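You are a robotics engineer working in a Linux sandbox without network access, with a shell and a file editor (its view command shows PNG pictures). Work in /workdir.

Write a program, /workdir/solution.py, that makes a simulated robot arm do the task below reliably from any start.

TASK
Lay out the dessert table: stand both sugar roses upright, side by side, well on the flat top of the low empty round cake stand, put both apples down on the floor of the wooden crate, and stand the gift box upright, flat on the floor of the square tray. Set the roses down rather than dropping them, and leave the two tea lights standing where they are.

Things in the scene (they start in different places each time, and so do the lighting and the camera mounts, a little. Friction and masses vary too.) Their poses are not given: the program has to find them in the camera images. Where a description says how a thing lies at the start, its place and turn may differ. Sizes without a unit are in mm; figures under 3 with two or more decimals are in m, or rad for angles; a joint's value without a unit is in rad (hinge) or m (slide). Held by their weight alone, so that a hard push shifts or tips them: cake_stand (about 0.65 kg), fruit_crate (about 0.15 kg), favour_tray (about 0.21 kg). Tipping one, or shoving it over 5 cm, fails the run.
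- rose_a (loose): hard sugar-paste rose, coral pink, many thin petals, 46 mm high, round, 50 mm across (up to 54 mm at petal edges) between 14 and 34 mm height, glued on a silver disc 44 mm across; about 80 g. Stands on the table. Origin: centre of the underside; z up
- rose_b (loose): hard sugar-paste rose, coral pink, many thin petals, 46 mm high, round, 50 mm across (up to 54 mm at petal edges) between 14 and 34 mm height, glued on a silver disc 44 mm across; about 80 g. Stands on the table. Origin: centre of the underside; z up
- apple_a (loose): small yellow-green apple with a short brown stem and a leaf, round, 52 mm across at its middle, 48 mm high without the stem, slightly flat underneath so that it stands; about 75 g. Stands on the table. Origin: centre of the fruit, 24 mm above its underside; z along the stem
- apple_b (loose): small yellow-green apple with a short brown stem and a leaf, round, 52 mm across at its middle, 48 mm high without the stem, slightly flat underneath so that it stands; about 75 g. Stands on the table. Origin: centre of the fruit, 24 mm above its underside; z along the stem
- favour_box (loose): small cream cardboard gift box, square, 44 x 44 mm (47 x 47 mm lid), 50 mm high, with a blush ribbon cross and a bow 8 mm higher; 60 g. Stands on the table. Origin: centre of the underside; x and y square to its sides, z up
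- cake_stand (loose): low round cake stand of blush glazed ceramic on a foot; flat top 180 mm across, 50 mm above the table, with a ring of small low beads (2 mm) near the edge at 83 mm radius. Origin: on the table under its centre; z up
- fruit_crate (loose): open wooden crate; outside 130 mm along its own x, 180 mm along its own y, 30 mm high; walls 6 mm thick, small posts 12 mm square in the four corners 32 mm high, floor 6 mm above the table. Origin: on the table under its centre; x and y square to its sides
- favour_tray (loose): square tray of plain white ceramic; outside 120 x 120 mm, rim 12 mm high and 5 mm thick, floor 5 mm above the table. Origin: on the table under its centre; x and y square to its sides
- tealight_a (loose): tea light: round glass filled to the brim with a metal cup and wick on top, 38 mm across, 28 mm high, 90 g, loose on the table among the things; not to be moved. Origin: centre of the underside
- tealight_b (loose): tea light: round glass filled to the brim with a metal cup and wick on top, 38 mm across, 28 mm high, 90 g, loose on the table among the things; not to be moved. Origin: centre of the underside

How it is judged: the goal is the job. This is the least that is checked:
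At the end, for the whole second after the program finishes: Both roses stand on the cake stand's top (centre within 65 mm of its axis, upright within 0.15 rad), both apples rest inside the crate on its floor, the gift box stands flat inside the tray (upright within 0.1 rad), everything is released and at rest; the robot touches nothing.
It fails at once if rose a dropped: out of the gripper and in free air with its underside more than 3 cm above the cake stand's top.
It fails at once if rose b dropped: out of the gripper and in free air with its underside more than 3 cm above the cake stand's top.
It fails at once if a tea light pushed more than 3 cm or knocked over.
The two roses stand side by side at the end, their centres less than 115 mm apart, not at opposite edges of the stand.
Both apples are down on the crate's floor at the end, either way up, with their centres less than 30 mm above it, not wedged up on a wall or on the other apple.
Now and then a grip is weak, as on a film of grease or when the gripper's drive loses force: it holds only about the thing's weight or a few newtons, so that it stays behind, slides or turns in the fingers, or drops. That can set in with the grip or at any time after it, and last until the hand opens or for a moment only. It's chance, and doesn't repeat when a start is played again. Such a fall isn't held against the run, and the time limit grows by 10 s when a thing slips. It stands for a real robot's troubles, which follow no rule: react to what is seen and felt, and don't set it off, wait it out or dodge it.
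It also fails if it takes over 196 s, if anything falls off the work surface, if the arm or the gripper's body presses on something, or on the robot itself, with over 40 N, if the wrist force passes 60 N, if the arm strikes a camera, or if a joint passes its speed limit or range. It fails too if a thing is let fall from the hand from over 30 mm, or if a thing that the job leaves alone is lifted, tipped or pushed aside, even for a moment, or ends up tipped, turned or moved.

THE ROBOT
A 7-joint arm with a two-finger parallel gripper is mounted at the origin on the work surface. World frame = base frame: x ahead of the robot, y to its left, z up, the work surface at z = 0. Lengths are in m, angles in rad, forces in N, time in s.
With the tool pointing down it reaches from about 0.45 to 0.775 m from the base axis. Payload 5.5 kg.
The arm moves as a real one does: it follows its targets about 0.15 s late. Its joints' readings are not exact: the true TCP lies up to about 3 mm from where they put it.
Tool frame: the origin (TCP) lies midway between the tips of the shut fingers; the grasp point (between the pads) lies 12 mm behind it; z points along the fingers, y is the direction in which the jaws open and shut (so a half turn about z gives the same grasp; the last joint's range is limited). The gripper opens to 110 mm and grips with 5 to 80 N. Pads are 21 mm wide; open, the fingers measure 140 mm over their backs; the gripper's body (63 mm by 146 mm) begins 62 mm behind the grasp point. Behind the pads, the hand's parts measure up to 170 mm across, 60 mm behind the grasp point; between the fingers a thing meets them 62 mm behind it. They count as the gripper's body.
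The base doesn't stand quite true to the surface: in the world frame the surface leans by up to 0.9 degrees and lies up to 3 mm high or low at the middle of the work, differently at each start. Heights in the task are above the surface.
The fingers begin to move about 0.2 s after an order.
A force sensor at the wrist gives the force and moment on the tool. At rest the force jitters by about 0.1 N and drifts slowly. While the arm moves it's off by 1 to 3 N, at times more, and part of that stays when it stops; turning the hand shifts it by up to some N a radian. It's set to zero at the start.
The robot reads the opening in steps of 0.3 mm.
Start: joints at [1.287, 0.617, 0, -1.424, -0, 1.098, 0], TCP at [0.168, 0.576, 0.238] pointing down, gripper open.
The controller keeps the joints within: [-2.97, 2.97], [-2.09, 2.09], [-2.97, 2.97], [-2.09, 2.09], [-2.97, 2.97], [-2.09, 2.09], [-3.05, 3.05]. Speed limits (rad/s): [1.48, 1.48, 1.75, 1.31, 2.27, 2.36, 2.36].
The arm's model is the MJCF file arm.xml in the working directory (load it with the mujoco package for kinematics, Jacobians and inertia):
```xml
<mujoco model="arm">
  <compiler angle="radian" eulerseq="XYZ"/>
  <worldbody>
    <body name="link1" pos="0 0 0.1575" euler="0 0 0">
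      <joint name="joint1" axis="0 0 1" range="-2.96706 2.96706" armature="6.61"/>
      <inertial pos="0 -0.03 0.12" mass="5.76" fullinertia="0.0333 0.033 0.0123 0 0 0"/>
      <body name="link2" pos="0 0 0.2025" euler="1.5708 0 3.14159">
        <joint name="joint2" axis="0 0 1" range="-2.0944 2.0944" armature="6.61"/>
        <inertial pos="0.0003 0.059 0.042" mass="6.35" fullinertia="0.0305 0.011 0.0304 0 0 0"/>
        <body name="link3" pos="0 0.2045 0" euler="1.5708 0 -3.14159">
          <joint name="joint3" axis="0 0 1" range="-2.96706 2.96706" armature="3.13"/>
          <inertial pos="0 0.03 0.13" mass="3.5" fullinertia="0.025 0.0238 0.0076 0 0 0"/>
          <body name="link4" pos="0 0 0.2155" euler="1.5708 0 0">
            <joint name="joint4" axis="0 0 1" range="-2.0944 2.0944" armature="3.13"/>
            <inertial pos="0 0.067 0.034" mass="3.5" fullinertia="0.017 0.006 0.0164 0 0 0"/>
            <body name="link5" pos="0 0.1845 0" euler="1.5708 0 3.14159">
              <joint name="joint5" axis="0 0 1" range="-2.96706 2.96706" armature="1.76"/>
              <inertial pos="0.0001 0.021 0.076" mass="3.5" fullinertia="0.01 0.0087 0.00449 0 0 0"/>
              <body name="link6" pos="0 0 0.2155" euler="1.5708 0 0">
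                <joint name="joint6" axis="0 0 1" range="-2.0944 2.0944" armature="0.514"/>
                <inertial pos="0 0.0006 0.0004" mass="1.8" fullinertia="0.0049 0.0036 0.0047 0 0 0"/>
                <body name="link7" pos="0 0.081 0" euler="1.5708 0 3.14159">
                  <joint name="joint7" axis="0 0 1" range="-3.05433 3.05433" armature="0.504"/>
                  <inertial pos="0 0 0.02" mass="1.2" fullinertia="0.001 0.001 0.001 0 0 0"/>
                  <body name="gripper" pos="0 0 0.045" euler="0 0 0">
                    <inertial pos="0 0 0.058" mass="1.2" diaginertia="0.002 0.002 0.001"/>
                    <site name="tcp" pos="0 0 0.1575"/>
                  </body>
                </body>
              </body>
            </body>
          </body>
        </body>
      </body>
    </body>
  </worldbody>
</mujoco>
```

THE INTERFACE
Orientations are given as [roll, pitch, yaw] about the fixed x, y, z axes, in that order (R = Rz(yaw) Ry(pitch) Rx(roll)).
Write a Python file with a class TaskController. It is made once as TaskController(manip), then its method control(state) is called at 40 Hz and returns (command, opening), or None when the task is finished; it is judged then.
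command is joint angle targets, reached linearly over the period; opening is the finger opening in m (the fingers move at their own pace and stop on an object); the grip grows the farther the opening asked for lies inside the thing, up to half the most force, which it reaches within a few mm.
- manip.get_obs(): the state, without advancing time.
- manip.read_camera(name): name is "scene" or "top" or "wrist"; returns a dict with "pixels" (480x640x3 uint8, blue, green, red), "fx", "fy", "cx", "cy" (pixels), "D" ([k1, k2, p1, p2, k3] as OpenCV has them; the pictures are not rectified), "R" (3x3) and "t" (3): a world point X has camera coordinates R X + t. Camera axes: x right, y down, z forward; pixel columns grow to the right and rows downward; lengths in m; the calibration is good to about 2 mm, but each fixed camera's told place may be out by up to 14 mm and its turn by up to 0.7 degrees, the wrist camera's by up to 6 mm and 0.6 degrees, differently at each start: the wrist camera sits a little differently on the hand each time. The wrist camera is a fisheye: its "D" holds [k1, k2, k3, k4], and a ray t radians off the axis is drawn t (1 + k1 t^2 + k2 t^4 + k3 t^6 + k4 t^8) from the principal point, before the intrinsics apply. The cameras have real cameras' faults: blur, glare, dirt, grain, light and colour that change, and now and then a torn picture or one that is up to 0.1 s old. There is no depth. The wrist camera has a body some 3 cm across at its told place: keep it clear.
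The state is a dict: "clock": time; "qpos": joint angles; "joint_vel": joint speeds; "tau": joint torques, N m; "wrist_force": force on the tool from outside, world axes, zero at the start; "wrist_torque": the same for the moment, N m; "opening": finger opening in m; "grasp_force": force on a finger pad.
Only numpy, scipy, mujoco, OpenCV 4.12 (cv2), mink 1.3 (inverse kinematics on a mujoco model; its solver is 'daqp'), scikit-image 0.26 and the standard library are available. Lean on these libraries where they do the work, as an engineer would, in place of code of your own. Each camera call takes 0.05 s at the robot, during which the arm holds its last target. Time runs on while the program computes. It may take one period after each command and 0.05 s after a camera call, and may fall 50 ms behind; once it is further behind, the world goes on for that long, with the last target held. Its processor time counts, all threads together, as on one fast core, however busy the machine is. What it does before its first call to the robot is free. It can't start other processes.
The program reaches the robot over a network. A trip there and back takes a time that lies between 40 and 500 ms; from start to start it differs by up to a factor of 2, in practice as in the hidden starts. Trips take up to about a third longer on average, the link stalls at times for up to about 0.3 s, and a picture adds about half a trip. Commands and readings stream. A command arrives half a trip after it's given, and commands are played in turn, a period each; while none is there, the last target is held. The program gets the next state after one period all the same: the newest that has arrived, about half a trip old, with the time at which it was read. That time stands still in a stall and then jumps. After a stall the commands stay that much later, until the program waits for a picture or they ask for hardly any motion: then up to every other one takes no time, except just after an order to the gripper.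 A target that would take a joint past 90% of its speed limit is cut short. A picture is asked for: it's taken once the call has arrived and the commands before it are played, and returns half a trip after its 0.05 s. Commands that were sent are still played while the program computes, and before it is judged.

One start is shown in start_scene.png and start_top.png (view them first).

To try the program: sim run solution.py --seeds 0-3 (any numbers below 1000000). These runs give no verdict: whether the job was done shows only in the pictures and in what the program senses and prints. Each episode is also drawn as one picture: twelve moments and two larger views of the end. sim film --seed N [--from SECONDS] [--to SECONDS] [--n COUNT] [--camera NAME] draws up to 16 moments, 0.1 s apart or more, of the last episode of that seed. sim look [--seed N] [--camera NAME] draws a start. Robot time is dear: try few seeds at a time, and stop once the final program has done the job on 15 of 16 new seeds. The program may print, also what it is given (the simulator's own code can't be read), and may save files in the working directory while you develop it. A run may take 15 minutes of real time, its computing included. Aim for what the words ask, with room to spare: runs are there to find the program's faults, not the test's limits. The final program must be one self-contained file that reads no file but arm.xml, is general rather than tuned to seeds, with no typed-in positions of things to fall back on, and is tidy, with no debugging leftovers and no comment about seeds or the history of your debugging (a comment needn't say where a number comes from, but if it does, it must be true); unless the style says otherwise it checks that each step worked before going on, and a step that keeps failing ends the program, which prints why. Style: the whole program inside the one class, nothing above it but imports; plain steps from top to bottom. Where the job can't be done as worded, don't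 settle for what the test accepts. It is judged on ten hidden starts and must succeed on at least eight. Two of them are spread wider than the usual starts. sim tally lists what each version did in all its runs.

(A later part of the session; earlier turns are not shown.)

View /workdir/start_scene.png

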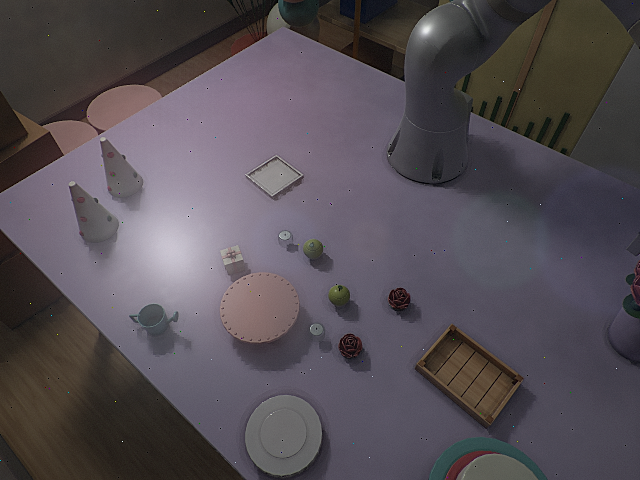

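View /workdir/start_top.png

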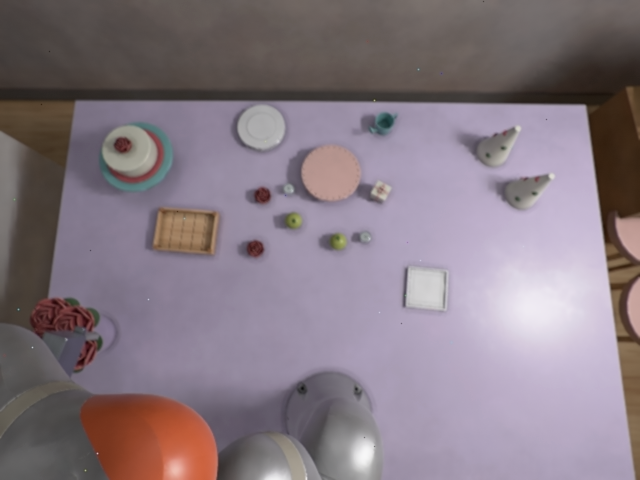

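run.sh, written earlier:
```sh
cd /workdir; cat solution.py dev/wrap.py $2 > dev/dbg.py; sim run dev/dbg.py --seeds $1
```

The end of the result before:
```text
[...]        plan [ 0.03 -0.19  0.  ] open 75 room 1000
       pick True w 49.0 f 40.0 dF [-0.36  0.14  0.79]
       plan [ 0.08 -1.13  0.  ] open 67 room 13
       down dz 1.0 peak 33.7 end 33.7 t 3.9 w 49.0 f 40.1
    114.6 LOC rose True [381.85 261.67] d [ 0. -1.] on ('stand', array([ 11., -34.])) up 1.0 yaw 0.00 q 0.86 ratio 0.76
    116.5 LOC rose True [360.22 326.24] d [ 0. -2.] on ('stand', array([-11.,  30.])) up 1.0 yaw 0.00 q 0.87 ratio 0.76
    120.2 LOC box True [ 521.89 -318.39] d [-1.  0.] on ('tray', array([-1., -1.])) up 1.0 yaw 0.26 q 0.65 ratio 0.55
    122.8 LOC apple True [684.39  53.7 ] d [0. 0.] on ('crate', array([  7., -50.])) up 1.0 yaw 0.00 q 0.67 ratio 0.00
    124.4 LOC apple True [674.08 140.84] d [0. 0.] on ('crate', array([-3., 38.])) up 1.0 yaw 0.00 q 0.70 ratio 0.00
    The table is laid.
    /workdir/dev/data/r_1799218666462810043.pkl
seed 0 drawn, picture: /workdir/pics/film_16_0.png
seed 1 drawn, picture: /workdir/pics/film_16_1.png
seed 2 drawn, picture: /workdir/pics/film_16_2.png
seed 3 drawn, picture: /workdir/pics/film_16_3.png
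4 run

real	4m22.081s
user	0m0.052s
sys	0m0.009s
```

```bash
cd /workdir/dev/data; mv r_1799218565397190027.pkl A0.pkl; mv r_1799218679258399748.pkl A1.pkl; mv r_1799218584671797190.pkl A2.pkl; mv r_1799218666462810043.pkl A3.pkl; mv r_1799218391875674917.pkl lying5.pkl; mv r_1799217175197039382.pkl A5.pkl; rm r_*; cd /workdir; python - <<'EOF'
import pickle,cv2,numpy as np
ims=[]
for f,idx in (('A0',(2,6,10,14,16,18)),('A2',(2,4,6))):
    rec,log,ev,*_=pickle.load(open(f'dev/data/{f}.pkl','rb'))
    for i in idx:
        im=rec[i][1]['pixels'].astype('f4'); print(np.median(im[150:250,200:440])); ims.append(np.clip(im*140/np.median(im[150:250,200:440]),0,255).astype('u1')[:400])
cv2.imwrite('dev/m.png',np.vstack([np.hstack(ims[i:i+3]) for i in (0,3,6)]))
for f in ('A1','A3'):
    rec,log,ev,*_=pickle.load(open(f'dev/data/{f}.pkl','rb')); last=0
    for st,q,op,tag,pose in log:
        if tag=='pick' and abs(st['grasp_force']-last)>2: print(f,'%.2f cmd %.1f w %.1f gf %.1f'%(st['clock'],op*1e3,st['opening']*1e3,st['grasp_force']))
        last=st['grasp_force']
EOF
```

View /workdir/dev/m.png

```text
161.0
165.0
169.0
166.0
166.0
174.0
112.0
119.0
112.0
A1 18.22 cmd 37.0 w 51.2 gf 8.3
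A1 18.25 cmd 37.0 w 50.4 gf 40.0
A1 34.24 cmd 37.0 w 50.4 gf 40.2
A1 50.52 cmd 32.0 w 44.0 gf 30.5
A1 50.53 cmd 32.0 w 44.0 gf 39.9
A1 50.71 cmd 32.0 w 44.0 gf 16.9
A1 50.73 cmd 32.0 w 44.0 gf 9.5
A1 50.76 cmd 32.0 w 44.0 gf 3.1
A1 57.69 cmd 32.0 w 44.0 gf 40.0
A1 76.81 cmd 37.0 w 49.6 gf 17.9
A1 76.83 cmd 37.0 w 49.0 gf 40.0
A1 76.99 cmd 37.0 w 49.3 gf 29.9
A1 77.00 cmd 37.0 w 49.3 gf 22.5
A1 77.03 cmd 37.0 w 49.3 gf 7.1
A1 77.07 cmd 37.0 w 49.3 gf 2.6
A1 77.56 cmd 75.0 w 49.0 gf 40.0
A1 77.58 cmd 75.0 w 50.1 gf 0.0
A1 83.74 cmd 37.0 w 49.0 gf 40.0
A1 100.63 cmd 37.0 w 49.3 gf 40.1
A3 19.02 cmd 37.0 w 51.0 gf 14.2
A3 19.02 cmd 37.0 w 50.4 gf 38.6
A3 33.55 cmd 37.0 w 50.4 gf 35.4
A3 33.58 cmd 37.0 w 50.1 gf 40.0
A3 33.73 cmd 37.0 w 50.4 gf 23.0
A3 33.76 cmd 37.0 w 50.7 gf 14.3
A3 34.32 cmd 75.0 w 50.1 gf 40.0
A3 34.33 cmd 75.0 w 51.0 gf 0.1
A3 39.92 cmd 37.0 w 51.0 gf 8.7
A3 39.95 cmd 37.0 w 50.1 gf 40.0
A3 55.62 cmd 32.0 w 44.0 gf 35.6
A3 55.62 cmd 32.0 w 44.0 gf 39.9
A3 77.90 cmd 37.0 w 49.8 gf 13.1
A3 77.93 cmd 37.0 w 49.3 gf 40.0
A3 96.19 cmd 37.0 w 49.0 gf 40.0
A3 96.38 cmd 37.0 w 49.3 gf 16.9
A3 96.42 cmd 37.0 w 49.3 gf 5.7
A3 96.92 cmd 75.0 w 49.0 gf 40.0
A3 96.94 cmd 75.0 w 50.1 gf 0.0
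A3 103.33 cmd 37.0 w 49.0 gf 40.0
```

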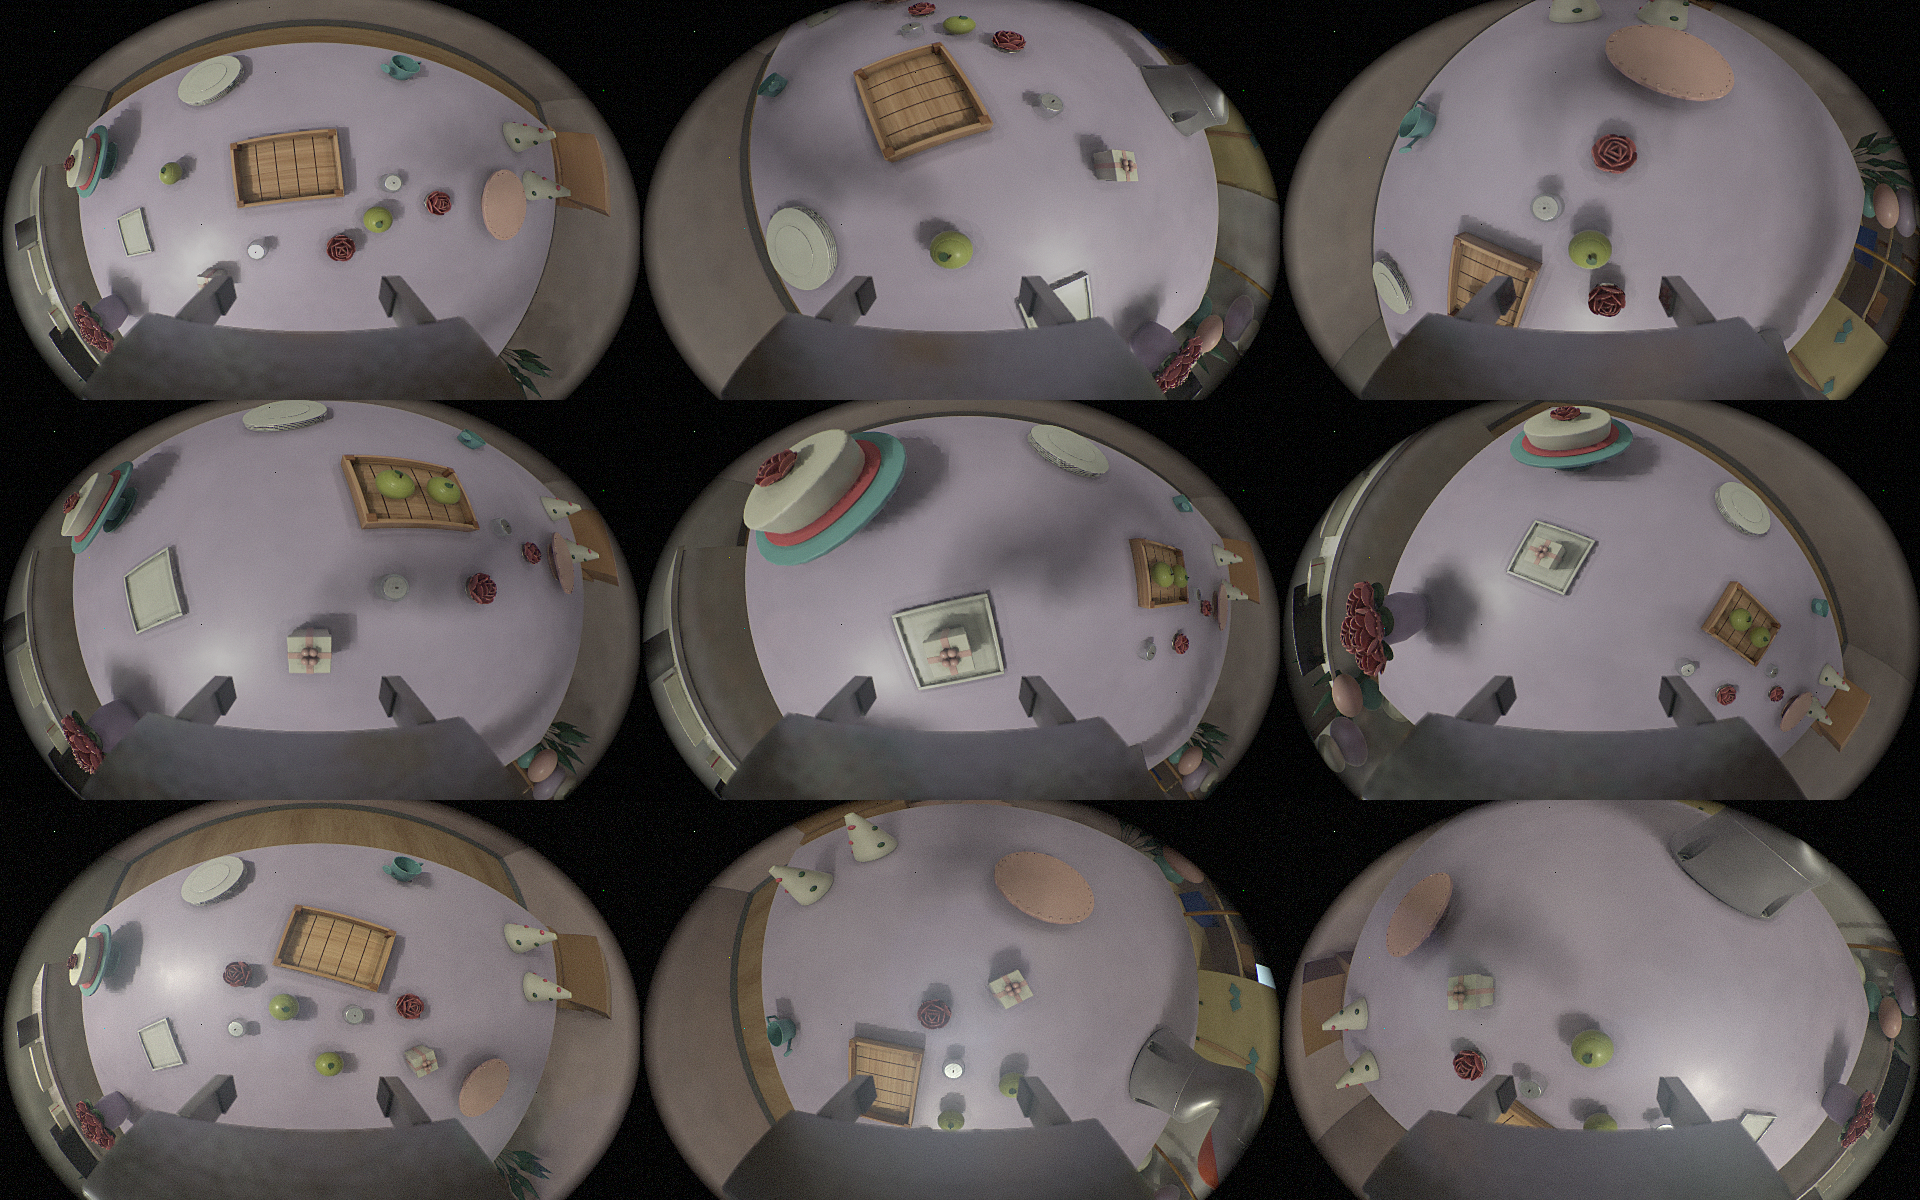

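```bash
cd /workdir; PYTHONPATH=dev python - <<'EOF'
from ed import Ed
e=Ed()
e.between("    def draw(","    def support_at(",'''    def draw(self, parts, view, centre, reach):
        """Which part a camera sees in each cell of a level 1 mm grid round the centre (-1 for none).
        Parts are point sets, and later ones cover earlier ones."""
        picture = np.full((2 * reach + 1, 2 * reach + 1), -1, np.int16)
        eye = view.eye - self.to_world(centre) + centre
        for index, points in enumerate(parts):
            rays = points - eye
            flat = eye[:2] + rays[:, :2] * (centre[2] - eye[2]) / rays[:, 2:]
            cells = np.rint((flat - centre[:2]) * 1000 + reach).astype(np.int32)
            cv2.fillConvexPoly(picture, cv2.convexHull(cells), index)
        return picture

    @staticmethod
    def squash(colours):
        """Even out strong and faint colours, as glare washes them out by unknown amounts."""
        return (colours / (np.linalg.norm(colours, axis=-1, keepdims=True) + 0.15)).astype(np.float32)

    def recognise(self, thing, views, xy):
        """The pose within 35 mm of a place in which a drawing of the thing correlates best with
        what is seen. Its quality is 1 for a perfect match."""
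        views = sorted(views, key=lambda view: np.linalg.norm(view.eye[:2] - xy))[:2]
        trial = SimpleNamespace(xy=xy, support=self.support_at(xy))
        centre = np.array([*xy, self.MIDDLE + self.floor_of(trial)])
        span = np.arange(-80, 81) / 1000
        patch = self.to_world(centre + np.dstack([*np.meshgrid(span, span), np.zeros((161, 161))]))
        window = cv2.circle(np.zeros((91, 91), np.float32), (45, 45), 42, 1, -1)

        # Take the table and each of the other things out of the pictures.
        others = [self.surface(other) for other in self.things if other is not thing]
        seen, energy = [], 0
        for view in views:
            colours = self.sample(view, self.project(view, patch))
            regions = np.where(np.isfinite(colours[..., 0]), self.draw(others, view, centre, 80), -2)
            for region in set(np.unique(regions)) - {-2}:
                colours[regions == region] -= np.median(colours[regions == region], axis=0)
            seen.append(self.squash(cv2.blur(np.nan_to_num(colours), (2, 2), anchor=(0, 0)) * 0 + np.nan_to_num(colours)))
            energy += cv2.matchTemplate((seen[-1] ** 2).sum(2), window, cv2.TM_CCORR)

        poses = [(0, yaw) for yaw in np.arange(12) * np.pi / 24] if thing.aspect else [(0, 0)]
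        if thing.kind != "apple":
            poses += [(np.pi / 2, yaw) for yaw in np.arange(48) * np.pi / 24]
        if thing.kind == "rose":
            poses += [(np.pi, 0)]
        parts, matches = self.parts(thing, np.array(trial.support.colour if trial.support else (0, 0))), []
        for tilt, trial.yaw in poses:
            trial.attitude = Rotation.from_euler("y", tilt).as_matrix()
            placed = [(colour, self.surface(trial, points)) for colour, points in parts]
            product = drawn = 0
            for view, colours in zip(views, seen):
                placed.sort(key=lambda part: -np.linalg.norm(part[1].mean(0) - view.eye))
                palette = self.squash(np.array([colour for colour, _ in placed] + [(0, 0)]))
                picture = palette[self.draw([points for _, points in placed], view, centre, 45)]
                product += cv2.matchTemplate(colours, picture, cv2.TM_CCORR)
                drawn += np.sum(picture ** 2)
            quality = product / np.sqrt(drawn * (energy + 0.05 * drawn))
            row, column = np.unravel_index(quality.argmax(), quality.shape)
            matches.append(SimpleNamespace(xy=xy + (np.array([column, row]) - 35) / 1000, yaw=trial.yaw,
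                                           attitude=trial.attitude, quality=quality.max()))
        self.dbg2 = matches
        return max(matches, key=lambda match: match.quality)

''')
e.rep("cv2.blur(np.nan_to_num(colours), (2, 2), anchor=(0, 0)) * 0 + ","")
e.between("    def parts(","    def draw(",'''    def parts(self, thing, behind):
        """A thing as convex parts, each (colour against what is behind it, points)."""
        if thing.kind == "rose":
            # The disc mirrors its surroundings; lying down, only the top of its rim shows silver.
            disc = np.array([(x, y, z) for x, y in self.ring(0.022, None) for z in (0, 0.004)])
            return [(thing.colour - behind, thing.shape), ((0, 0), disc),
                    (self.SILVER - behind, disc[disc[:, 0] < -0.014])]
        if thing.kind == "box":
            bow = np.array([(x, y, z) for x, y in self.ring(0.010, None) for z in (0.051, 0.057)])
            bands = [((0, 0, 0.050), (0.0235, 0.0035, 0)), ((0.023, 0, 0.025), (0, 0.0035, 0.025))]
            corners = np.mgrid[-1:2:2, -1:2:2, -1:2:2].reshape(3, -1).T
            ribbons = [(centre + corners * half) @ self.spin(quarter * np.pi / 2).T
                       for centre, half in bands for quarter in range(4)]
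            return [(self.CREAM - behind, thing.shape)] + [(self.BLUSH - behind, part) for part in [bow, *ribbons]]
        return [(thing.colour - behind, thing.shape)]

''')
e.rep("TABLE, SILVER, CREAM, BLUSH = (0, 0), (-0.07","SILVER, CREAM, BLUSH = (-0.07")
e.rep("colour=(-0.11, -0.65)","colour=(-0.10, -0.56)")
e.rep("(strength / 0.7)","(strength / 0.8)")
e.rep("max(1) > 0.3","max(1) > 0.2")
e.save()
EOF
cat > dev/rc.py <<'EOF'
import sys,pickle,glob,cv2,numpy as np,time
sys.path.insert(0,'.')
from solution import TaskController as T
np.set_printoptions(precision=2,suppress=True,linewidth=170)
for f in sys.argv[1:]:
    rec,log,ev,ce,pl,th=pickle.load(open(f'dev/data/{f}.pkl','rb')); c=T(None)
    mk=lambda r:c.make_view(r[1],*c.hand_at(r[3]),0.11)
    print(f); c.find_all([mk(r) for r in rec[:6]]); last={}
    for e in ev:
        kind,xy=(e[2],e[3]) if f=='lying7' else (e[1],e[3])
        if np.linalg.norm(c.hand_at(rec[e[0]-1][3])[0][:2]-xy)>0.07 or abs(c.hand_at(rec[e[0]-1][3])[0][2]-.145)>.02: continue
        tw=c.named(kind); t=min(tw,key=lambda t:np.linalg.norm(t.xy-xy))
        if np.linalg.norm(t.xy-xy)>.02: t=last.get(kind,t)
        if f=='lying7' and kind=='rose': t=tw[0] if e[-1]=='table' and np.linalg.norm(tw[0].xy-xy)<.03 else min(tw,key=lambda t:np.linalg.norm(t.xy-xy))
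        last[kind]=t
        v=[mk(rec[e[0]-1])]+([mk(rec[e[0]-2])] if f!='lying7' else []); t0=time.process_time(); m=c.recognise(t,v,xy); dt=time.process_time()-t0
        up=max(x.quality for x in c.dbg2 if x.attitude[2,2]>.5); L=[x for x in c.dbg2 if abs(x.attitude[2,2])<.5] or c.dbg2; ly=max(L,key=lambda x:x.quality)
        opp=max([x.quality for x in L if np.cos(x.yaw-ly.yaw)<0]+[0])
        t.xy=m.xy; t.support=c.support_at(m.xy); t.yaw=m.yaw
        fake=max(c.recognise(c.new_thing(k,xy,0),v,xy+[.05,0]).quality for k in (kind,))
        print('  %-5s %-6s up %.3f lying %.3f opp %.3f  d %+.3f yaw %.2f was %.2f fake %.2f'%(kind,e[-1],up,ly.quality,opp,ly.quality-up,ly.yaw,e[4]%(2*np.pi),fake),(m.xy-xy)*1e3,'%.2fs'%dt)
EOF
export OMP_NUM_THREADS=1; python dev/rc.py lying7 lying5 >/tmp/a & python dev/rc.py A0 A2 A5 > /tmp/b & python dev/rc.py A1 A3 >/tmp/c; wait; cat /tmp/a /tmp/b /tmp/c
python - <<'EOF'
import sys,pickle,numpy as np
sys.path.insert(0,'.')
from solution import TaskController as T
c=T(None); rec,log,*_=pickle.load(open('dev/data/A3.pkl','rb'))
ends=[i for i in range(1,len(log)) if log[i-1][3]=='down' and log[i][3]!='down']
for e in (ends[0],ends[4]):
    for st,q,op,tag,pose in log[e-14:e+16:2]: print('%.2f cmd %.2f meas %.2f F %.1f'%(st['clock'],c.hand_at(q)[0][2]*1e3,c.hand_at(st['qpos'])[0][2]*1e3,st['wrist_force'][2]))
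    print()
EOF
```

```text
lying7
crate 0.82; stand 0.8; tray 0.78; apple 0.92; apple 0.91; rose 0.83; rose 0.83; box 0.54; tea light 0.77; tea light 0.75; [0.67 0.5  0.68 0.8  0.67 0.56]
  rose  table  up 0.886 lying 0.922 opp 0.886  d +0.035 yaw 0.52 was 0.52 fake 0.09 [7. 2.] 0.35s
  rose  table  up 0.909 lying 0.919 opp 0.880  d +0.010 yaw 0.52 was 0.52 fake 0.06 [6. 3.] 0.33s
  rose  table  up 0.782 lying 0.887 opp 0.794  d +0.105 yaw 0.52 was 0.52 fake 0.27 [6. 3.] 0.36s
  rose  table  up 0.855 lying 0.914 opp 0.874  d +0.059 yaw 0.52 was 0.52 fake 0.16 [5. 4.] 0.35s
  rose  stand  up 0.781 lying 0.894 opp 0.744  d +0.113 yaw 3.14 was 3.14 fake 0.22 [3. 4.] 0.32s
  rose  stand  up 0.877 lying 0.882 opp 0.828  d +0.005 yaw 3.14 was 3.14 fake 0.27 [5. 2.] 0.31s
  rose  stand  up 0.809 lying 0.888 opp 0.781  d +0.079 yaw 3.14 was 3.14 fake 0.28 [4. 1.] 0.33s
  rose  stand  up 0.830 lying 0.851 opp 0.792  d +0.020 yaw 3.27 was 3.14 fake 0.11 [6. 3.] 0.36s
  box   None   up 0.931 lying 0.858 opp 0.849  d -0.073 yaw 3.14 was 1.49 fake 0.12 [0. 0.] 0.50s
  box   None   up 0.923 lying 0.842 opp 0.841  d -0.080 yaw 1.57 was 1.49 fake 0.09 [0. 0.] 0.56s
  box   None   up 0.907 lying 0.827 opp 0.817  d -0.080 yaw 4.58 was 1.49 fake 0.34 [1. 0.] 0.50s
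  box   None   up 0.907 lying 0.831 opp 0.821  d -0.077 yaw 3.01 was 1.49 fake 0.61 [0. 0.] 0.45s
lying5
crate 0.73; stand 0.93; tray 0.88; apple 0.92; apple 0.92; rose 0.8; rose 0.78; box 0.46; tea light 0.71; tea light 0.68; [0.42 0.67 0.53 0.62 0.83 0.74]
  box   None   up 0.845 lying 0.913 opp 0.883  d +0.068 yaw 1.44 was 1.44 fake 0.12 [0. 0.] 0.83s
  box   None   up 0.830 lying 0.905 opp 0.868  d +0.075 yaw 1.44 was 1.57 fake 0.12 [-1.  0.] 0.83s
  box   tray   up 0.875 lying 0.701 opp 0.675  d -0.174 yaw 3.01 was 0.00 fake 0.35 [0. 0.] 0.83s
  rose  None   up 0.911 lying 0.901 opp 0.862  d -0.010 yaw 0.52 was 0.52 fake 0.20 [-1.  0.] 0.60s
  rose  None   up 0.907 lying 0.906 opp 0.866  d -0.001 yaw 0.52 was 0.65 fake 0.12 [-2. -1.] 0.67s
  rose  stand  up 0.890 lying 0.829 opp 0.811  d -0.060 yaw 5.76 was 0.00 fake 0.14 [0. 0.] 0.61s
A0
crate 0.8; stand 0.91; tray 0.83; apple 0.9; apple 0.9; rose 0.86; rose 0.85; box 0.59; tea light 0.6; tea light 0.55; [0.77 0.49 0.39 0.57 0.83 0.42]
  apple None   up 0.951 lying 0.951 opp 0.000  d +0.000 yaw 0.00 was 6.28 fake 0.09 [0. 0.] 0.06s
  apple crate  up 0.851 lying 0.851 opp 0.000  d +0.000 yaw 0.00 was 0.00 fake -0.01 [ 0. -1.] 0.06s
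  apple None   up 0.947 lying 0.947 opp 0.000  d +0.000 yaw 0.00 was 0.00 fake 0.16 [0. 0.] 0.06s
  apple crate  up 0.878 lying 0.878 opp 0.000  d +0.000 yaw 0.00 was 0.00 fake 0.04 [0. 0.] 0.06s
  box   None   up 0.903 lying 0.815 opp 0.815  d -0.088 yaw 3.14 was 1.49 fake 0.26 [-1.  0.] 0.88s
  box   tray   up 0.788 lying 0.519 opp 0.507  d -0.269 yaw 0.13 was 1.49 fake 0.38 [ 0. -2.] 0.88s
A2
crate 0.84; stand 0.9; tray 0.85; apple 0.8; apple 0.64; rose 0.54; rose 0.43; box 0.55; tea light 0.58; tea light 0.54; [0.71 0.31 0.47 0.48 0.75 0.6 ]
  apple None   up 0.933 lying 0.933 opp 0.000  d +0.000 yaw 0.00 was 6.28 fake 0.07 [0. 0.] 0.06s
  apple None   up 0.933 lying 0.933 opp 0.000  d +0.000 yaw 0.00 was 6.28 fake 0.08 [0. 0.] 0.06s
  apple None   up 0.932 lying 0.932 opp 0.000  d +0.000 yaw 0.00 was 6.28 fake 0.09 [0. 0.] 0.06s
  apple None   up 0.932 lying 0.932 opp 0.000  d +0.000 yaw 0.00 was 6.28 fake 0.09 [ 0. -1.] 0.06s
  apple None   up 0.932 lying 0.932 opp 0.000  d +0.000 yaw 0.00 was 6.28 fake 0.09 [ 0. -1.] 0.05s
  apple None   up 0.933 lying 0.933 opp 0.000  d +0.000 yaw 0.00 was 6.28 fake 0.09 [ 0. -1.] 0.05s
A5
crate 0.73; stand 0.93; tray 0.88; apple 0.92; apple 0.92; rose 0.8; rose 0.78; box 0.46; tea light 0.71; tea light 0.68; [0.42 0.67 0.53 0.62 0.83 0.74]
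  apple None   up 0.945 lying 0.945 opp 0.000  d +0.000 yaw 0.00 was 0.00 fake 0.07 [0. 0.] 0.05s
  apple crate  up 0.829 lying 0.829 opp 0.000  d +0.000 yaw 0.00 was 0.00 fake 0.04 [-1. -1.] 0.05s
  apple None   up 0.938 lying 0.938 opp 0.000  d +0.000 yaw 0.00 was 0.00 fake 0.13 [0. 0.] 0.05s
  apple crate  up 0.872 lying 0.872 opp 0.000  d +0.000 yaw 0.00 was 0.00 fake 0.08 [0. 1.] 0.06s
  box   None   up 0.918 lying 0.833 opp 0.831  d -0.086 yaw 0.92 was 0.97 fake 0.10 [0. 0.] 0.81s
  box   tray   up 0.882 lying 0.698 opp 0.688  d -0.183 yaw 3.14 was 0.97 fake 0.34 [ 1. -1.] 0.89s
  rose  None   up 0.920 lying 0.879 opp 0.862  d -0.041 yaw 1.05 was 0.00 fake 0.16 [-1. -1.] 0.68s
  rose  stand  up 0.891 lying 0.828 opp 0.795  d -0.063 yaw 5.37 was 6.28 fake 0.21 [-2.  1.] 0.63s
  rose  None   up 0.920 lying 0.875 opp 0.858  d -0.045 yaw 6.02 was 0.00 fake 0.12 [-1.  0.] 0.67s
  rose  stand  up 0.879 lying 0.824 opp 0.806  d -0.055 yaw 5.11 was 0.00 fake 0.29 [-2.  1.] 0.58s
  rose  stand  up 0.880 lying 0.827 opp 0.807  d -0.053 yaw 4.84 was 0.00 fake 0.26 [-1.  1.] 0.63s
  rose  stand  up 0.870 lying 0.800 opp 0.785  d -0.071 yaw 6.15 was 0.00 fake 0.20 [-2.  1.] 0.65s
  box   tray   up 0.884 lying 0.701 opp 0.685  d -0.184 yaw 3.14 was 0.97 fake 0.35 [ 1. -1.] 0.77s
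  apple crate  up 0.842 lying 0.842 opp 0.000  d +0.000 yaw 0.00 was 6.28 fake 0.10 [1. 1.] 0.05s
  apple crate  up 0.867 lying 0.867 opp 0.000  d +0.000 yaw 0.00 was 6.28 fake 0.09 [1. 1.] 0.05s
A1
crate 0.83; stand 0.9; tray 0.73; apple 0.89; apple 0.85; rose 0.84; rose 0.81; box 0.58; tea light 0.74; tea light 0.63; [0.76 0.57 0.58 0.5  0.45 0.62]
  apple None   up 0.944 lying 0.944 opp 0.000  d +0.000 yaw 0.00 was 0.00 fake 0.03 [0. 0.] 0.05s
  apple crate  up 0.824 lying 0.824 opp 0.000  d +0.000 yaw 0.00 was 0.00 fake 0.04 [0. 0.] 0.05s
  apple None   up 0.942 lying 0.942 opp 0.000  d +0.000 yaw 0.00 was 6.28 fake 0.10 [0. 0.] 0.05s
  apple crate  up 0.854 lying 0.854 opp 0.000  d +0.000 yaw 0.00 was 0.00 fake 0.02 [0. 1.] 0.05s
  box   None   up 0.937 lying 0.846 opp 0.843  d -0.090 yaw 3.27 was 0.14 fake 0.13 [0. 0.] 0.85s
  box   None   up 0.937 lying 0.848 opp 0.844  d -0.088 yaw 3.27 was 0.15 fake 0.12 [0. 0.] 0.84s
  box   None   up 0.937 lying 0.848 opp 0.844  d -0.089 yaw 3.27 was 0.14 fake 0.13 [0. 0.] 0.82s
  box   tray   up 0.794 lying 0.572 opp 0.516  d -0.222 yaw 4.84 was 0.13 fake 0.31 [0. 0.] 0.96s
  rose  None   up 0.919 lying 0.886 opp 0.855  d -0.033 yaw 4.06 was 6.28 fake 0.14 [0. 0.] 0.68s
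  rose  None   up 0.913 lying 0.884 opp 0.854  d -0.029 yaw 3.93 was 6.28 fake 0.13 [0. 0.] 0.60s
  rose  None   up 0.913 lying 0.882 opp 0.855  d -0.031 yaw 3.93 was 6.28 fake 0.13 [0. 0.] 0.58s
  rose  stand  up 0.873 lying 0.828 opp 0.803  d -0.045 yaw 2.88 was 0.00 fake 0.10 [0. 0.] 0.63s
  rose  None   up 0.886 lying 0.849 opp 0.836  d -0.038 yaw 0.39 was 6.28 fake 0.13 [0. 0.] 0.64s
  rose  stand  up 0.884 lying 0.831 opp 0.805  d -0.053 yaw 4.19 was 0.00 fake 0.16 [0. 0.] 0.68s
  rose  stand  up 0.858 lying 0.802 opp 0.794  d -0.056 yaw 5.37 was 0.00 fake 0.16 [ 0. -1.] 0.63s
  box   tray   up 0.783 lying 0.541 opp 0.494  d -0.242 yaw 0.13 was 0.13 fake 0.38 [1. 0.] 0.80s
  apple crate  up 0.837 lying 0.837 opp 0.000  d +0.000 yaw 0.00 was 0.00 fake 0.02 [0. 0.] 0.05s
  apple crate  up 0.850 lying 0.850 opp 0.000  d +0.000 yaw 0.00 was 0.00 fake 0.03 [0. 0.] 0.05s
A3
crate 0.76; stand 0.96; tray 0.8; apple 0.93; apple 0.92; rose 0.83; rose 0.79; box 0.45; tea light 0.8; tea light 0.77; [0.54 0.41 0.65 0.67 0.67 0.65]
  apple None   up 0.947 lying 0.947 opp 0.000  d +0.000 yaw 0.00 was 0.00 fake 0.30 [0. 0.] 0.06s
  apple crate  up 0.816 lying 0.816 opp 0.000  d +0.000 yaw 0.00 was 0.00 fake 0.26 [ 0. -1.] 0.05s
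  apple None   up 0.949 lying 0.949 opp 0.000  d +0.000 yaw 0.00 was 6.28 fake 0.33 [0. 0.] 0.06s
  apple None   up 0.948 lying 0.948 opp 0.000  d +0.000 yaw 0.00 was 0.00 fake 0.31 [0. 0.] 0.06s
  apple None   up 0.948 lying 0.948 opp 0.000  d +0.000 yaw 0.00 was 6.28 fake 0.32 [0. 0.] 0.06s
  apple crate  up 0.864 lying 0.864 opp 0.000  d +0.000 yaw 0.00 was 0.00 fake 0.36 [0. 1.] 0.06s
  box   None   up 0.923 lying 0.833 opp 0.833  d -0.090 yaw 5.76 was 1.00 fake 0.22 [-1.  0.] 0.81s
  box   tray   up 0.853 lying 0.543 opp 0.539  d -0.310 yaw 1.83 was 0.26 fake 0.33 [0. 1.] 0.85s
  rose  None   up 0.933 lying 0.895 opp 0.865  d -0.038 yaw 6.15 was 0.00 fake 0.20 [0. 0.] 0.59s
  rose  stand  up 0.921 lying 0.857 opp 0.838  d -0.064 yaw 5.89 was 0.00 fake 0.20 [0. 0.] 0.58s
  rose  None   up 0.930 lying 0.892 opp 0.872  d -0.037 yaw 6.02 was 0.00 fake 0.17 [0. 0.] 0.60s
  rose  None   up 0.931 lying 0.892 opp 0.874  d -0.039 yaw 6.02 was 0.00 fake 0.18 [0. 0.] 0.78s
  rose  None   up 0.931 lying 0.893 opp 0.872  d -0.038 yaw 6.02 was 0.00 fake 0.15 [0. 0.] 0.67s
  rose  stand  up 0.889 lying 0.824 opp 0.808  d -0.065 yaw 6.02 was 0.00 fake 0.17 [0. 0.] 0.76s
  rose  stand  up 0.909 lying 0.851 opp 0.822  d -0.058 yaw 5.63 was 0.00 fake 0.20 [0. 0.] 0.71s
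  box   tray   up 0.864 lying 0.558 opp 0.534  d -0.306 yaw 1.83 was 0.26 fake 0.34 [0. 0.] 0.91s
  apple crate  up 0.864 lying 0.864 opp 0.000  d +0.000 yaw 0.00 was 0.00 fake 0.36 [0. 1.] 0.05s
  apple crate  up 0.808 lying 0.808 opp 0.000  d +0.000 yaw 0.00 was 0.00 fake 0.23 [ 0. -1.] 0.06s
25.74 cmd 35.78 meas 37.84 F -0.9
25.79 cmd 35.46 meas 37.42 F -0.6
25.84 cmd 35.20 meas 37.07 F -0.9
25.88 cmd 34.95 meas 36.73 F -0.7
25.93 cmd 36.50 meas 36.40 F 4.1
25.98 cmd 36.50 meas 36.25 F 10.2
26.04 cmd 36.50 meas 36.15 F 17.0
26.08 cmd 36.50 meas 36.01 F 21.3
26.14 cmd 36.50 meas 36.06 F 17.1
26.18 cmd 36.50 meas 36.25 F 9.4
26.24 cmd 36.50 meas 36.37 F 4.2
26.29 cmd 36.50 meas 36.43 F 2.2
26.34 cmd 36.50 meas 36.49 F 1.3
26.38 cmd 36.50 meas 36.47 F 1.0
26.44 cmd 36.50 meas 36.52 F 0.8

111.76 cmd 75.88 meas 77.08 F -0.4
111.81 cmd 75.68 meas 76.88 F -0.7
111.87 cmd 75.44 meas 76.64 F -0.9
111.92 cmd 75.20 meas 76.40 F -0.9
111.97 cmd 76.41 meas 76.24 F 11.4
112.02 cmd 76.41 meas 76.19 F 20.8
112.07 cmd 76.41 meas 76.14 F 31.2
112.12 cmd 76.41 meas 76.08 F 39.2
112.17 cmd 76.41 meas 76.22 F 16.6
112.22 cmd 76.41 meas 76.28 F 5.0
112.27 cmd 76.41 meas 76.32 F 0.4
112.32 cmd 76.41 meas 76.34 F -0.9
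112.34 cmd 76.41 meas 76.35 F -0.9
112.34 cmd 76.41 meas 76.35 F -0.9
112.34 cmd 76.41 meas 76.35 F -0.9
```

```bash
cd /workdir; PYTHONPATH=dev python - <<'EOF'
from ed import Ed
e=Ed()
e.between("    def examine(","    def pick(",'''    def examine(self, thing):
        """Look at a thing from close above until it is seen where and how it was expected.
        In doubt look from another side too; if it is not near, search the whole table."""
        for _ in range(6):
            xy, attitude, support = thing.xy, thing.attitude, thing.support
            above = xy * np.clip(np.linalg.norm(xy), 0.425, 0.78) / np.linalg.norm(xy)
            turns = [grasp.pose[3] for grasp in self.grasps(thing)]
            yield from self.move([*above, self.CRUISE, turns[0], 0])
            views = yield from self.look(2)
            match = self.search(thing, views, 0.16)
            if match.quality < 0.65 or match.margin < 0.03:
                turn = next((turn for turn in turns if 2 < abs(turn - turns[0]) < 4), -np.copysign(1.5, turns[0]))
                yield from self.move([*above, self.CRUISE, turn, 0])
                views = views[:1] + (yield from self.look(1))
                match = self.search(thing, views, 0.16)
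            if match.quality < 0.65:
                views = yield from self.survey()
                match = self.search(thing, views, 2.0)
                if match.quality < 0.5:
                    raise RuntimeError(f"cannot find the {thing.kind} any more")

            thing.xy, thing.yaw, thing.attitude = match.xy, match.yaw, match.attitude
            thing.support = self.support_at(match.xy)
            if thing.support is None and thing.attitude[2, 2] > 0.5:
                if self.fit([thing], views)[0] < 0.5:
                    thing.xy, thing.yaw = match.xy, match.yaw
            if (np.linalg.norm(thing.xy - xy) < 0.005 and thing.support is support
                    and np.allclose(thing.attitude, attitude)):
                return
        raise RuntimeError(f"the {thing.kind} is not seen at rest")

''')
e.between("        yield from self.set_fingers(thing.width - 0.014","    def place(",'''        for _ in range(3):
            yield from self.set_fingers(thing.width - 0.012, 0.08)
            between = abs(self.state["opening"] - thing.width) < 0.007
            if between and self.state["grasp_force"] > 30:
                self.opening = self.state["opening"] - 0.005
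                self.held, self.lost_at, self.weakened = thing, None, False
                return True
            print(f"No firm grip on the {thing.kind}.")
            yield from self.set_fingers(grasp.opening, 0.15)
            if not between:
                break
        return False

''')
e.rep("        self.held = self.lost_at = None\n","        self.held = self.lost_at = None\n        self.weakened = False\n")
e.between("    def tick(","    def move(",'''    def tick(self):
        """Let one period pass, and note if the grip falters or the held thing is gone."""
        yield
        if self.held and self.lost_at is None:
            self.weakened |= self.state["grasp_force"] < 35
            if self.state["opening"] < self.opening + 0.0012:
                self.lost_at = self.hand_at(self.state["qpos"])[0][:2]

''')
e.rep("""            lead = np.interp(height - expected, [0.003, 0.007, 0.020, 0.030], [0.0012, 0.0022, 0.0022, 0.009])
""","""            wary = 0.0011 if self.weakened else 0.0017      # it may have slid and hang lower
            lead = np.interp(height - expected, [0.002, 0.005, 0.019, 0.028], [0.0008, wary, wary, 0.009])
""")
e.rep("""        self.dbg2 = matches
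        return max(matches, key=lambda match: match.quality)
""","""        best = max(matches, key=lambda match: match.quality)
        best.margin = best.quality - max((match.quality for match in matches
                                          if not np.allclose(match.attitude, best.attitude)), default=0)
        return best
""")
e.rep("Its quality is 1 for a perfect match.","Its quality is 1 if perfect; its margin is its lead over other attitudes.")
e.between("    def locate(",None,'''    def search(self, thing, views, distance):
        """The best match for a loose thing where it was, or else within some distance of there."""
        match = self.recognise(thing, views, thing.xy)
        if match.quality > 0.75:
            return match
        allowed = (np.linalg.norm(self.grid - thing.xy, axis=2) < distance) & self.within(0.25, 0.86, 1.1)
        for other in self.things:
            if other is not thing and not hasattr(other, "floor"):
                allowed &= np.linalg.norm(self.grid - other.xy, axis=2) > 0.035
        stand, tray = self.named("stand") + self.named("tray")
        raised = self.footprint("stand", self.grid - stand.xy, 0)[..., None]
        colours = np.where(raised, self.top_down(views, stand.floor + thing.level),
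                           self.top_down(views, thing.level))
        places = [self.best_match(thing.kind, colours, allowed)[1]]
        if thing.kind == "box":
            places.append(tray.xy)      # cream on white hardly shows in the map
        return max([match] + [self.recognise(thing, views, xy) for xy in places],
                   key=lambda match: match.quality)
''')
e.rep("max(0.72, *radii","max(0.68, *radii")
e.rep("        self.dbg = (owner, result.fun[:len(owner)], values, edges)\n","")
e.rep("                print(name, round(float(score), 2), end='; ')\n","")
e.rep("print(self.fit(crisp, views, calibrate=True))","self.fit(crisp, views, calibrate=True)")
e.save()
s=open('dev/wrap.py').read()
i=s.index("    def locate("); j=s.index("    def first_reach")
s=s[:i]+'''    def best_match(s,k,*a):
        r=super().best_match(k,*a); print(k,'%.2f'%r[0],end='; '); return r
    def find_all(s,v):
        r=super().find_all(v); print('\\ncam',s.camera_error*1e3,s.plane*1e3); return r
    def search(s,th,views,*a):
        m=super().search(th,views,*a); sup=s.support_at(m.xy)
        s.ev.append((len(s.rec),th.kind,th.xy.copy(),m.xy.copy(),m.yaw,sup and sup.kind))
        print('%.1f'%s.state['clock'],th.kind,(m.xy*1e3).round(),'d',((m.xy-th.xy)*1e3).round(),sup and (sup.kind,((m.xy-sup.xy)*1e3).round().tolist()),'up %.0f q %.2f m %.3f'%(m.attitude[2,2],m.quality,m.margin)); return m
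'''+s[j:]
s=s.replace("print('   plan',r.pose[2:],'open %.0f room %.0f'%(r.opening*1e3,r.room*1e3))","print('   [z %.0f turn %.1f lean %.1f open %.0f room %.0f]'%(r.pose[2]*1e3,*r.pose[3:],r.opening*1e3,r.room*1e3),end='')")
s=s.replace("'dF',F[-1]-F[-60])","'dF %.1f'%np.linalg.norm(F-F[0],axis=1)[-60:].max(),end='')")
open('dev/wrap.py','w').write(s)
EOF
time bash dev/run.sh 0-3 | grep -v drawn
```

```text
seed 0: ran (112.94 s, 3.56 s of it while the program computed)
  peaks (forces smoothed over 0.04 s; joint_speed as a share of its limit): {'wrist_N': 14.98, 'joint_speed': 0.76}
  printed:
    crate 0.80; stand 0.91; tray 0.83; apple 0.90; apple 0.90; rose 0.86; rose 0.85; box 0.59; tea light 0.60; tea light 0.55; 
    cam [-1.26 -6.37 -1.81  2.8   4.56 -2.35] [ 2.65 -2.77 11.59]
    16.1 apple [633. 278.] d [0. 1.] None up 1 q 0.95 m 0.951
       [z 23 turn -2.2 lean 0.0 open 75 room 1000]   pick True w 50.1 f 40.0 dF 2.6   [z 29 turn -1.6 lean 0.0 open 67 room 11]   down dz 5.1 peak 12.4 end 12.4 t 6.3 w 50.1 f 40.0
       WEAK from 20.3 (carry, z 80) to 20.3 gf 10.4
    31.6 apple [615.  84.] d [1. 1.] ('crate', [-3.0, 39.0]) up 1 q 0.84 m 0.842
    33.8 apple [ 520. -108.] d [-1.  1.] None up 1 q 0.95 m 0.946
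       [z 23 turn -0.8 lean 0.0 open 75 room 22]   pick True w 50.4 f 40.0 dF 2.8   [z 29 turn -1.5 lean 0.0 open 67 room 11]   down dz 0.2 peak 14.6 end 14.6 t 5.5 w 50.1 f 40.0
    48.2 apple [621.   7.] d [-1.  0.] ('crate', [3.0, -38.0]) up 1 q 0.88 m 0.877
    50.4 box [382. 205.] d [-1. -1.] None up 1 q 0.90 m 0.089
       [z 30 turn -0.6 lean 0.0 open 70 room 68]   pick True w 44.0 f 39.9 dF 2.0   [z 35 turn -0.6 lean 0.0 open 62 room 14]   down dz 3.1 peak 12.8 end 12.8 t 5.4 w 44.0 f 40.0
       WEAK from 55.3 (carry, z 67) to 55.4 gf 9.0
    65.3 box [497. 445.] d [-1. -2.] ('tray', [-1.0, -2.0]) up 1 q 0.78 m 0.265
    68.3 rose [461. -49.] d [-1. -1.] None up 1 q 0.91 m 0.028
    71.3 rose [461. -48.] d [-1.  0.] None up 1 q 0.92 m 0.053
       [z 25 turn 1.4 lean 0.0 open 75 room 47]   pick True w 49.0 f 40.0 dF 3.0   [z 75 turn 1.2 lean 0.0 open 67 room 13]   down dz 2.2 peak 12.6 end 12.6 t 4.2 w 49.0 f 40.0
    85.2 rose [ 550. -401.] d [1. 0.] ('stand', [-27.0, 21.0]) up 1 q 0.93 m 0.064
    87.3 rose [ 560. -232.] d [1. 0.] None up 1 q 0.94 m 0.037
       [z 25 turn 1.2 lean 0.0 open 75 room 40]   pick True w 49.0 f 40.0 dF 1.8   [z 75 turn 2.7 lean 0.0 open 67 room 13]   down dz 1.4 peak 8.7 end 8.7 t 4.3 w 49.0 f 40.0
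    101.4 rose [ 606. -442.] d [0. 0.] ('stand', [28.0, -21.0]) up 1 q 0.92 m 0.063
    103.3 rose [ 550. -401.] d [0. 0.] ('stand', [-27.0, 21.0]) up 1 q 0.93 m 0.066
    107.3 box [496. 447.] d [-1.  2.] ('tray', [-2.0, 0.0]) up 1 q 0.86 m 0.276
    109.9 apple [622.   6.] d [ 1. -1.] ('crate', [4.0, -39.0]) up 1 q 0.91 m 0.909
    111.5 apple [616.  83.] d [ 1. -1.] ('crate', [-2.0, 38.0]) up 1 q 0.91 m 0.914
    The table is laid.
    /workdir/dev/data/r_1799219219440078935.pkl
seed 1: ran (109.05 s, 3.75 s of it while the program computed)
  peaks (forces smoothed over 0.04 s; joint_speed as a share of its limit): {'wrist_N': 15.69, 'joint_speed': 0.77}
  printed:
    crate 0.83; stand 0.90; tray 0.73; apple 0.89; apple 0.85; rose 0.84; rose 0.81; box 0.58; tea light 0.74; tea light 0.63; 
    cam [-1.31 -0.93 -0.39 -3.66  2.97 -0.2 ] [ 0.78 -5.43  1.31]
    15.4 apple [661. 260.] d [1. 1.] None up 1 q 0.94 m 0.942
       [z 23 turn -1.7 lean 0.0 open 75 room 33]   pick True w 50.1 f 40.0 dF 2.0   [z 29 turn -1.5 lean 0.0 open 67 room 11]   down dz 0.5 peak 16.9 end 16.9 t 4.9 w 50.1 f 40.0
    29.2 apple [592. 114.] d [0. 0.] ('crate', [-9.0, 37.0]) up 1 q 0.83 m 0.826
    31.6 apple [425. -33.] d [0. 1.] None up 1 q 0.94 m 0.940
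       [z 23 turn -1.0 lean 0.0 open 75 room 33]   pick True w 50.1 f 40.0 dF 2.1   [z 29 turn -1.4 lean 0.0 open 67 room 11]   down dz -0.8 peak 16.4 end 16.4 t 5.4 w 50.1 f 40.0
    45.9 apple [610.  40.] d [0. 0.] ('crate', [9.0, -37.0]) up 1 q 0.86 m 0.860
    47.8 box [ 521. -225.] d [1. 0.] None up 1 q 0.94 m 0.089
       [z 30 turn -2.6 lean 0.0 open 70 room 29]   pick True w 44.0 f 39.9 dF 3.0   [z 35 turn -2.0 lean 0.0 open 62 room 14]   down dz -0.6 peak 13.0 end 13.0 t 5.8 w 44.0 f 39.9
    64.8 box [513. 327.] d [1. 0.] ('tray', [1.0, 0.0]) up 1 q 0.80 m 0.222
    66.8 rose [460.  64.] d [-2. -1.] None up 1 q 0.92 m 0.030
    70.5 rose [461.  65.] d [-1.  0.] None up 1 q 0.91 m 0.066
       [z 25 turn 0.4 lean 0.0 open 75 room 37]   pick True w 49.3 f 40.0 dF 2.7   [z 75 turn 0.2 lean 0.0 open 67 room 13]   down dz 1.8 peak 14.2 end 14.2 t 3.6 w 49.3 f 40.0
    84.2 rose [ 396. -357.] d [0. 0.] ('stand', [-11.0, -33.0]) up 1 q 0.87 m 0.057
    86.3 rose [504. -69.] d [0. 0.] None up 1 q 0.89 m 0.037
       [z 25 turn 0.1 lean 0.0 open 75 room 35]   pick True w 49.3 f 40.0 dF 3.2   [z 75 turn -1.0 lean 0.0 open 67 room 13]   down dz 1.3 peak 15.8 end 15.8 t 3.9 w 49.3 f 40.0
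    98.5 rose [ 418. -290.] d [0. 0.] ('stand', [11.0, 33.0]) up 1 q 0.88 m 0.055
    100.0 rose [ 396. -358.] d [ 0. -1.] ('stand', [-11.0, -34.0]) up 1 q 0.86 m 0.062
    103.3 box [513. 328.] d [0. 1.] ('tray', [1.0, 1.0]) up 1 q 0.78 m 0.239
    106.2 apple [610.  39.] d [ 0. -1.] ('crate', [9.0, -38.0]) up 1 q 0.84 m 0.839
    107.6 apple [592. 113.] d [ 0. -1.] ('crate', [-9.0, 36.0]) up 1 q 0.85 m 0.850
    The table is laid.
    /workdir/dev/data/r_1799219205531819725.pkl
seed 2: ran (108.55 s, 3.78 s of it while the program computed)
  peaks (forces smoothed over 0.04 s; joint_speed as a share of its limit): {'wrist_N': 16.01, 'joint_speed': 0.75}
  printed:
    crate 0.84; stand 0.90; tray 0.85; apple 0.80; apple 0.64; rose 0.54; rose 0.43; box 0.55; tea light 0.58; tea light 0.54; 
    cam [-0.01  1.66  7.84  1.49  5.03  0.75] [ 0.56  0.54 15.15]
    15.7 apple [429. -26.] d [0. 0.] None up 1 q 0.93 m 0.933
       [z 23 turn -2.6 lean 0.0 open 75 room 44]   pick True w 50.1 f 40.0 dF 2.1   [z 29 turn -1.7 lean 0.0 open 67 room 11]   down dz 1.4 peak 13.8 end 13.8 t 4.5 w 50.1 f 40.0
    29.3 apple [653. -70.] d [1. 1.] ('crate', [-9.0, -36.0]) up 1 q 0.80 m 0.805
    31.4 apple [543.  53.] d [0. 1.] None up 1 q 0.93 m 0.926
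       [z 23 turn -0.4 lean 0.0 open 75 room 31]   pick True w 50.1 f 40.0 dF 1.5   [z 29 turn 1.3 lean 0.0 open 67 room 11]   down dz 1.1 peak 12.1 end 12.1 t 4.6 w 50.1 f 40.0
    46.1 apple [671.   1.] d [-2. -1.] ('crate', [8.0, 36.0]) up 1 q 0.83 m 0.829
    48.3 box [ 435. -207.] d [0. 0.] None up 1 q 0.92 m 0.089
       [z 30 turn 0.9 lean 0.0 open 70 room 83]   pick True w 44.0 f 39.9 dF 3.3   [z 35 turn 1.1 lean 0.0 open 62 room 14]   down dz -2.0 peak 16.1 end 16.1 t 4.9 w 44.0 f 39.9
    64.0 box [458. 364.] d [0. 0.] ('tray', [0.0, 0.0]) up 1 q 0.90 m 0.189
    66.8 rose [ 551. -168.] d [1. 1.] None up 1 q 0.93 m 0.041
       [z 25 turn 1.3 lean 0.0 open 75 room 47]   pick True w 49.3 f 40.0 dF 3.5   [z 75 turn 0.9 lean 0.0 open 67 room 13]   down dz 1.0 peak 15.8 end 15.5 t 3.8 w 49.3 f 40.0
    79.7 rose [ 340. -448.] d [0. 0.] ('stand', [-11.0, -33.0]) up 1 q 0.83 m 0.069
    82.8 rose [612. 136.] d [1. 1.] None up 1 q 0.90 m 0.039
       [z 25 turn 0.8 lean 0.0 open 75 room 37]   pick True w 49.3 f 40.0 dF 3.0   [z 75 turn 1.3 lean 0.0 open 67 room 13]   down dz 1.7 peak 19.0 end 19.0 t 4.1 w 49.3 f 40.0
    98.0 rose [ 361. -382.] d [-1.  0.] ('stand', [10.0, 33.0]) up 1 q 0.88 m 0.051
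    99.5 rose [ 340. -448.] d [0. 0.] ('stand', [-11.0, -33.0]) up 1 q 0.87 m 0.057
    103.3 box [458. 364.] d [0. 0.] ('tray', [0.0, 0.0]) up 1 q 0.90 m 0.179
    105.8 apple [671.   1.] d [0. 0.] ('crate', [8.0, 36.0]) up 1 q 0.83 m 0.827
    107.1 apple [651. -71.] d [-2. -1.] ('crate', [-11.0, -37.0]) up 1 q 0.81 m 0.810
    The table is laid.
    /workdir/dev/data/r_1799219204100139851.pkl
seed 3: ran (114.29 s, 3.15 s of it while the program computed)
  peaks (forces smoothed over 0.04 s; joint_speed as a share of its limit): {'wrist_N': 27.32, 'joint_speed': 0.75}
  printed:
    crate 0.76; stand 0.96; tray 0.80; apple 0.93; apple 0.92; rose 0.83; rose 0.79; box 0.45; tea light 0.80; tea light 0.77; 
    cam [ 0.02 -2.89  1.68  0.49  1.46 -1.94] [1.68 7.15 1.27]
    16.4 apple [ 625. -114.] d [0. 0.] None up 1 q 0.95 m 0.947
       [z 23 turn -1.4 lean 0.0 open 75 room 33]   pick True w 50.1 f 40.0 dF 1.9   [z 29 turn -1.5 lean 0.0 open 67 room 11]   down dz 1.2 peak 13.0 end 13.0 t 4.9 w 50.1 f 40.0
    29.7 apple [683.  66.] d [0. 0.] ('crate', [5.0, -38.0]) up 1 q 0.86 m 0.859
    32.0 apple [492. 160.] d [0. 0.] None up 1 q 0.95 m 0.950
       [z 23 turn -0.8 lean 0.0 open 75 room 33]   pick True w 50.1 f 40.0 dF 2.1   [z 29 turn -1.6 lean 0.0 open 67 room 11]   down dz 2.0 peak 12.1 end 12.1 t 4.8 w 50.1 f 40.0
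    45.5 apple [672. 141.] d [0. 0.] ('crate', [-5.0, 38.0]) up 1 q 0.82 m 0.817
    47.4 box [535. 306.] d [ 0. -1.] None up 1 q 0.92 m 0.090
       [z 30 turn -1.1 lean 0.0 open 70 room 39]No firm grip on the box.
       pick True w 44.0 f 39.9 dF 1.1   [z 35 turn -0.7 lean 0.0 open 62 room 14]   down dz -1.7 peak 12.8 end 12.8 t 6.7 w 44.0 f 39.9
    68.3 box [ 523. -317.] d [0. 0.] ('tray', [0.0, 0.0]) up 1 q 0.86 m 0.308
    70.4 rose [502. -90.] d [ 1. -1.] None up 1 q 0.93 m 0.036
       [z 25 turn -0.1 lean 0.0 open 75 room 40]   pick True w 49.3 f 40.0 dF 2.3   [z 75 turn -0.2 lean 0.0 open 67 room 13]   down dz 0.3 peak 17.6 end 17.6 t 4.5 w 49.3 f 40.0
    85.6 rose [360. 328.] d [ 0. -1.] ('stand', [-11.0, 32.0]) up 1 q 0.92 m 0.065
    88.8 rose [ 413. -142.] d [ 0. -1.] None up 1 q 0.93 m 0.037
       [z 25 turn -0.2 lean 0.0 open 75 room 1000]   pick True w 49.0 f 40.0 dF 2.2   [z 75 turn -1.1 lean 0.0 open 67 room 13]   down dz 1.0 peak 25.5 end 25.5 t 4.3 w 49.0 f 40.1
    103.3 rose [382. 262.] d [ 0. -1.] ('stand', [11.0, -34.0]) up 1 q 0.89 m 0.066
    105.0 rose [360. 326.] d [ 0. -2.] ('stand', [-11.0, 30.0]) up 1 q 0.91 m 0.060
    108.4 box [ 522. -318.] d [-1. -1.] ('tray', [-1.0, -1.0]) up 1 q 0.86 m 0.298
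    111.3 apple [672. 141.] d [0. 0.] ('crate', [-5.0, 38.0]) up 1 q 0.82 m 0.819
    112.9 apple [683.  66.] d [0. 0.] ('crate', [5.0, -38.0]) up 1 q 0.85 m 0.852
    The table is laid.
    /workdir/dev/data/r_1799219181553744737.pkl
4 run

real	5m2.186s
user	0m0.102s
sys	0m0.043s
```

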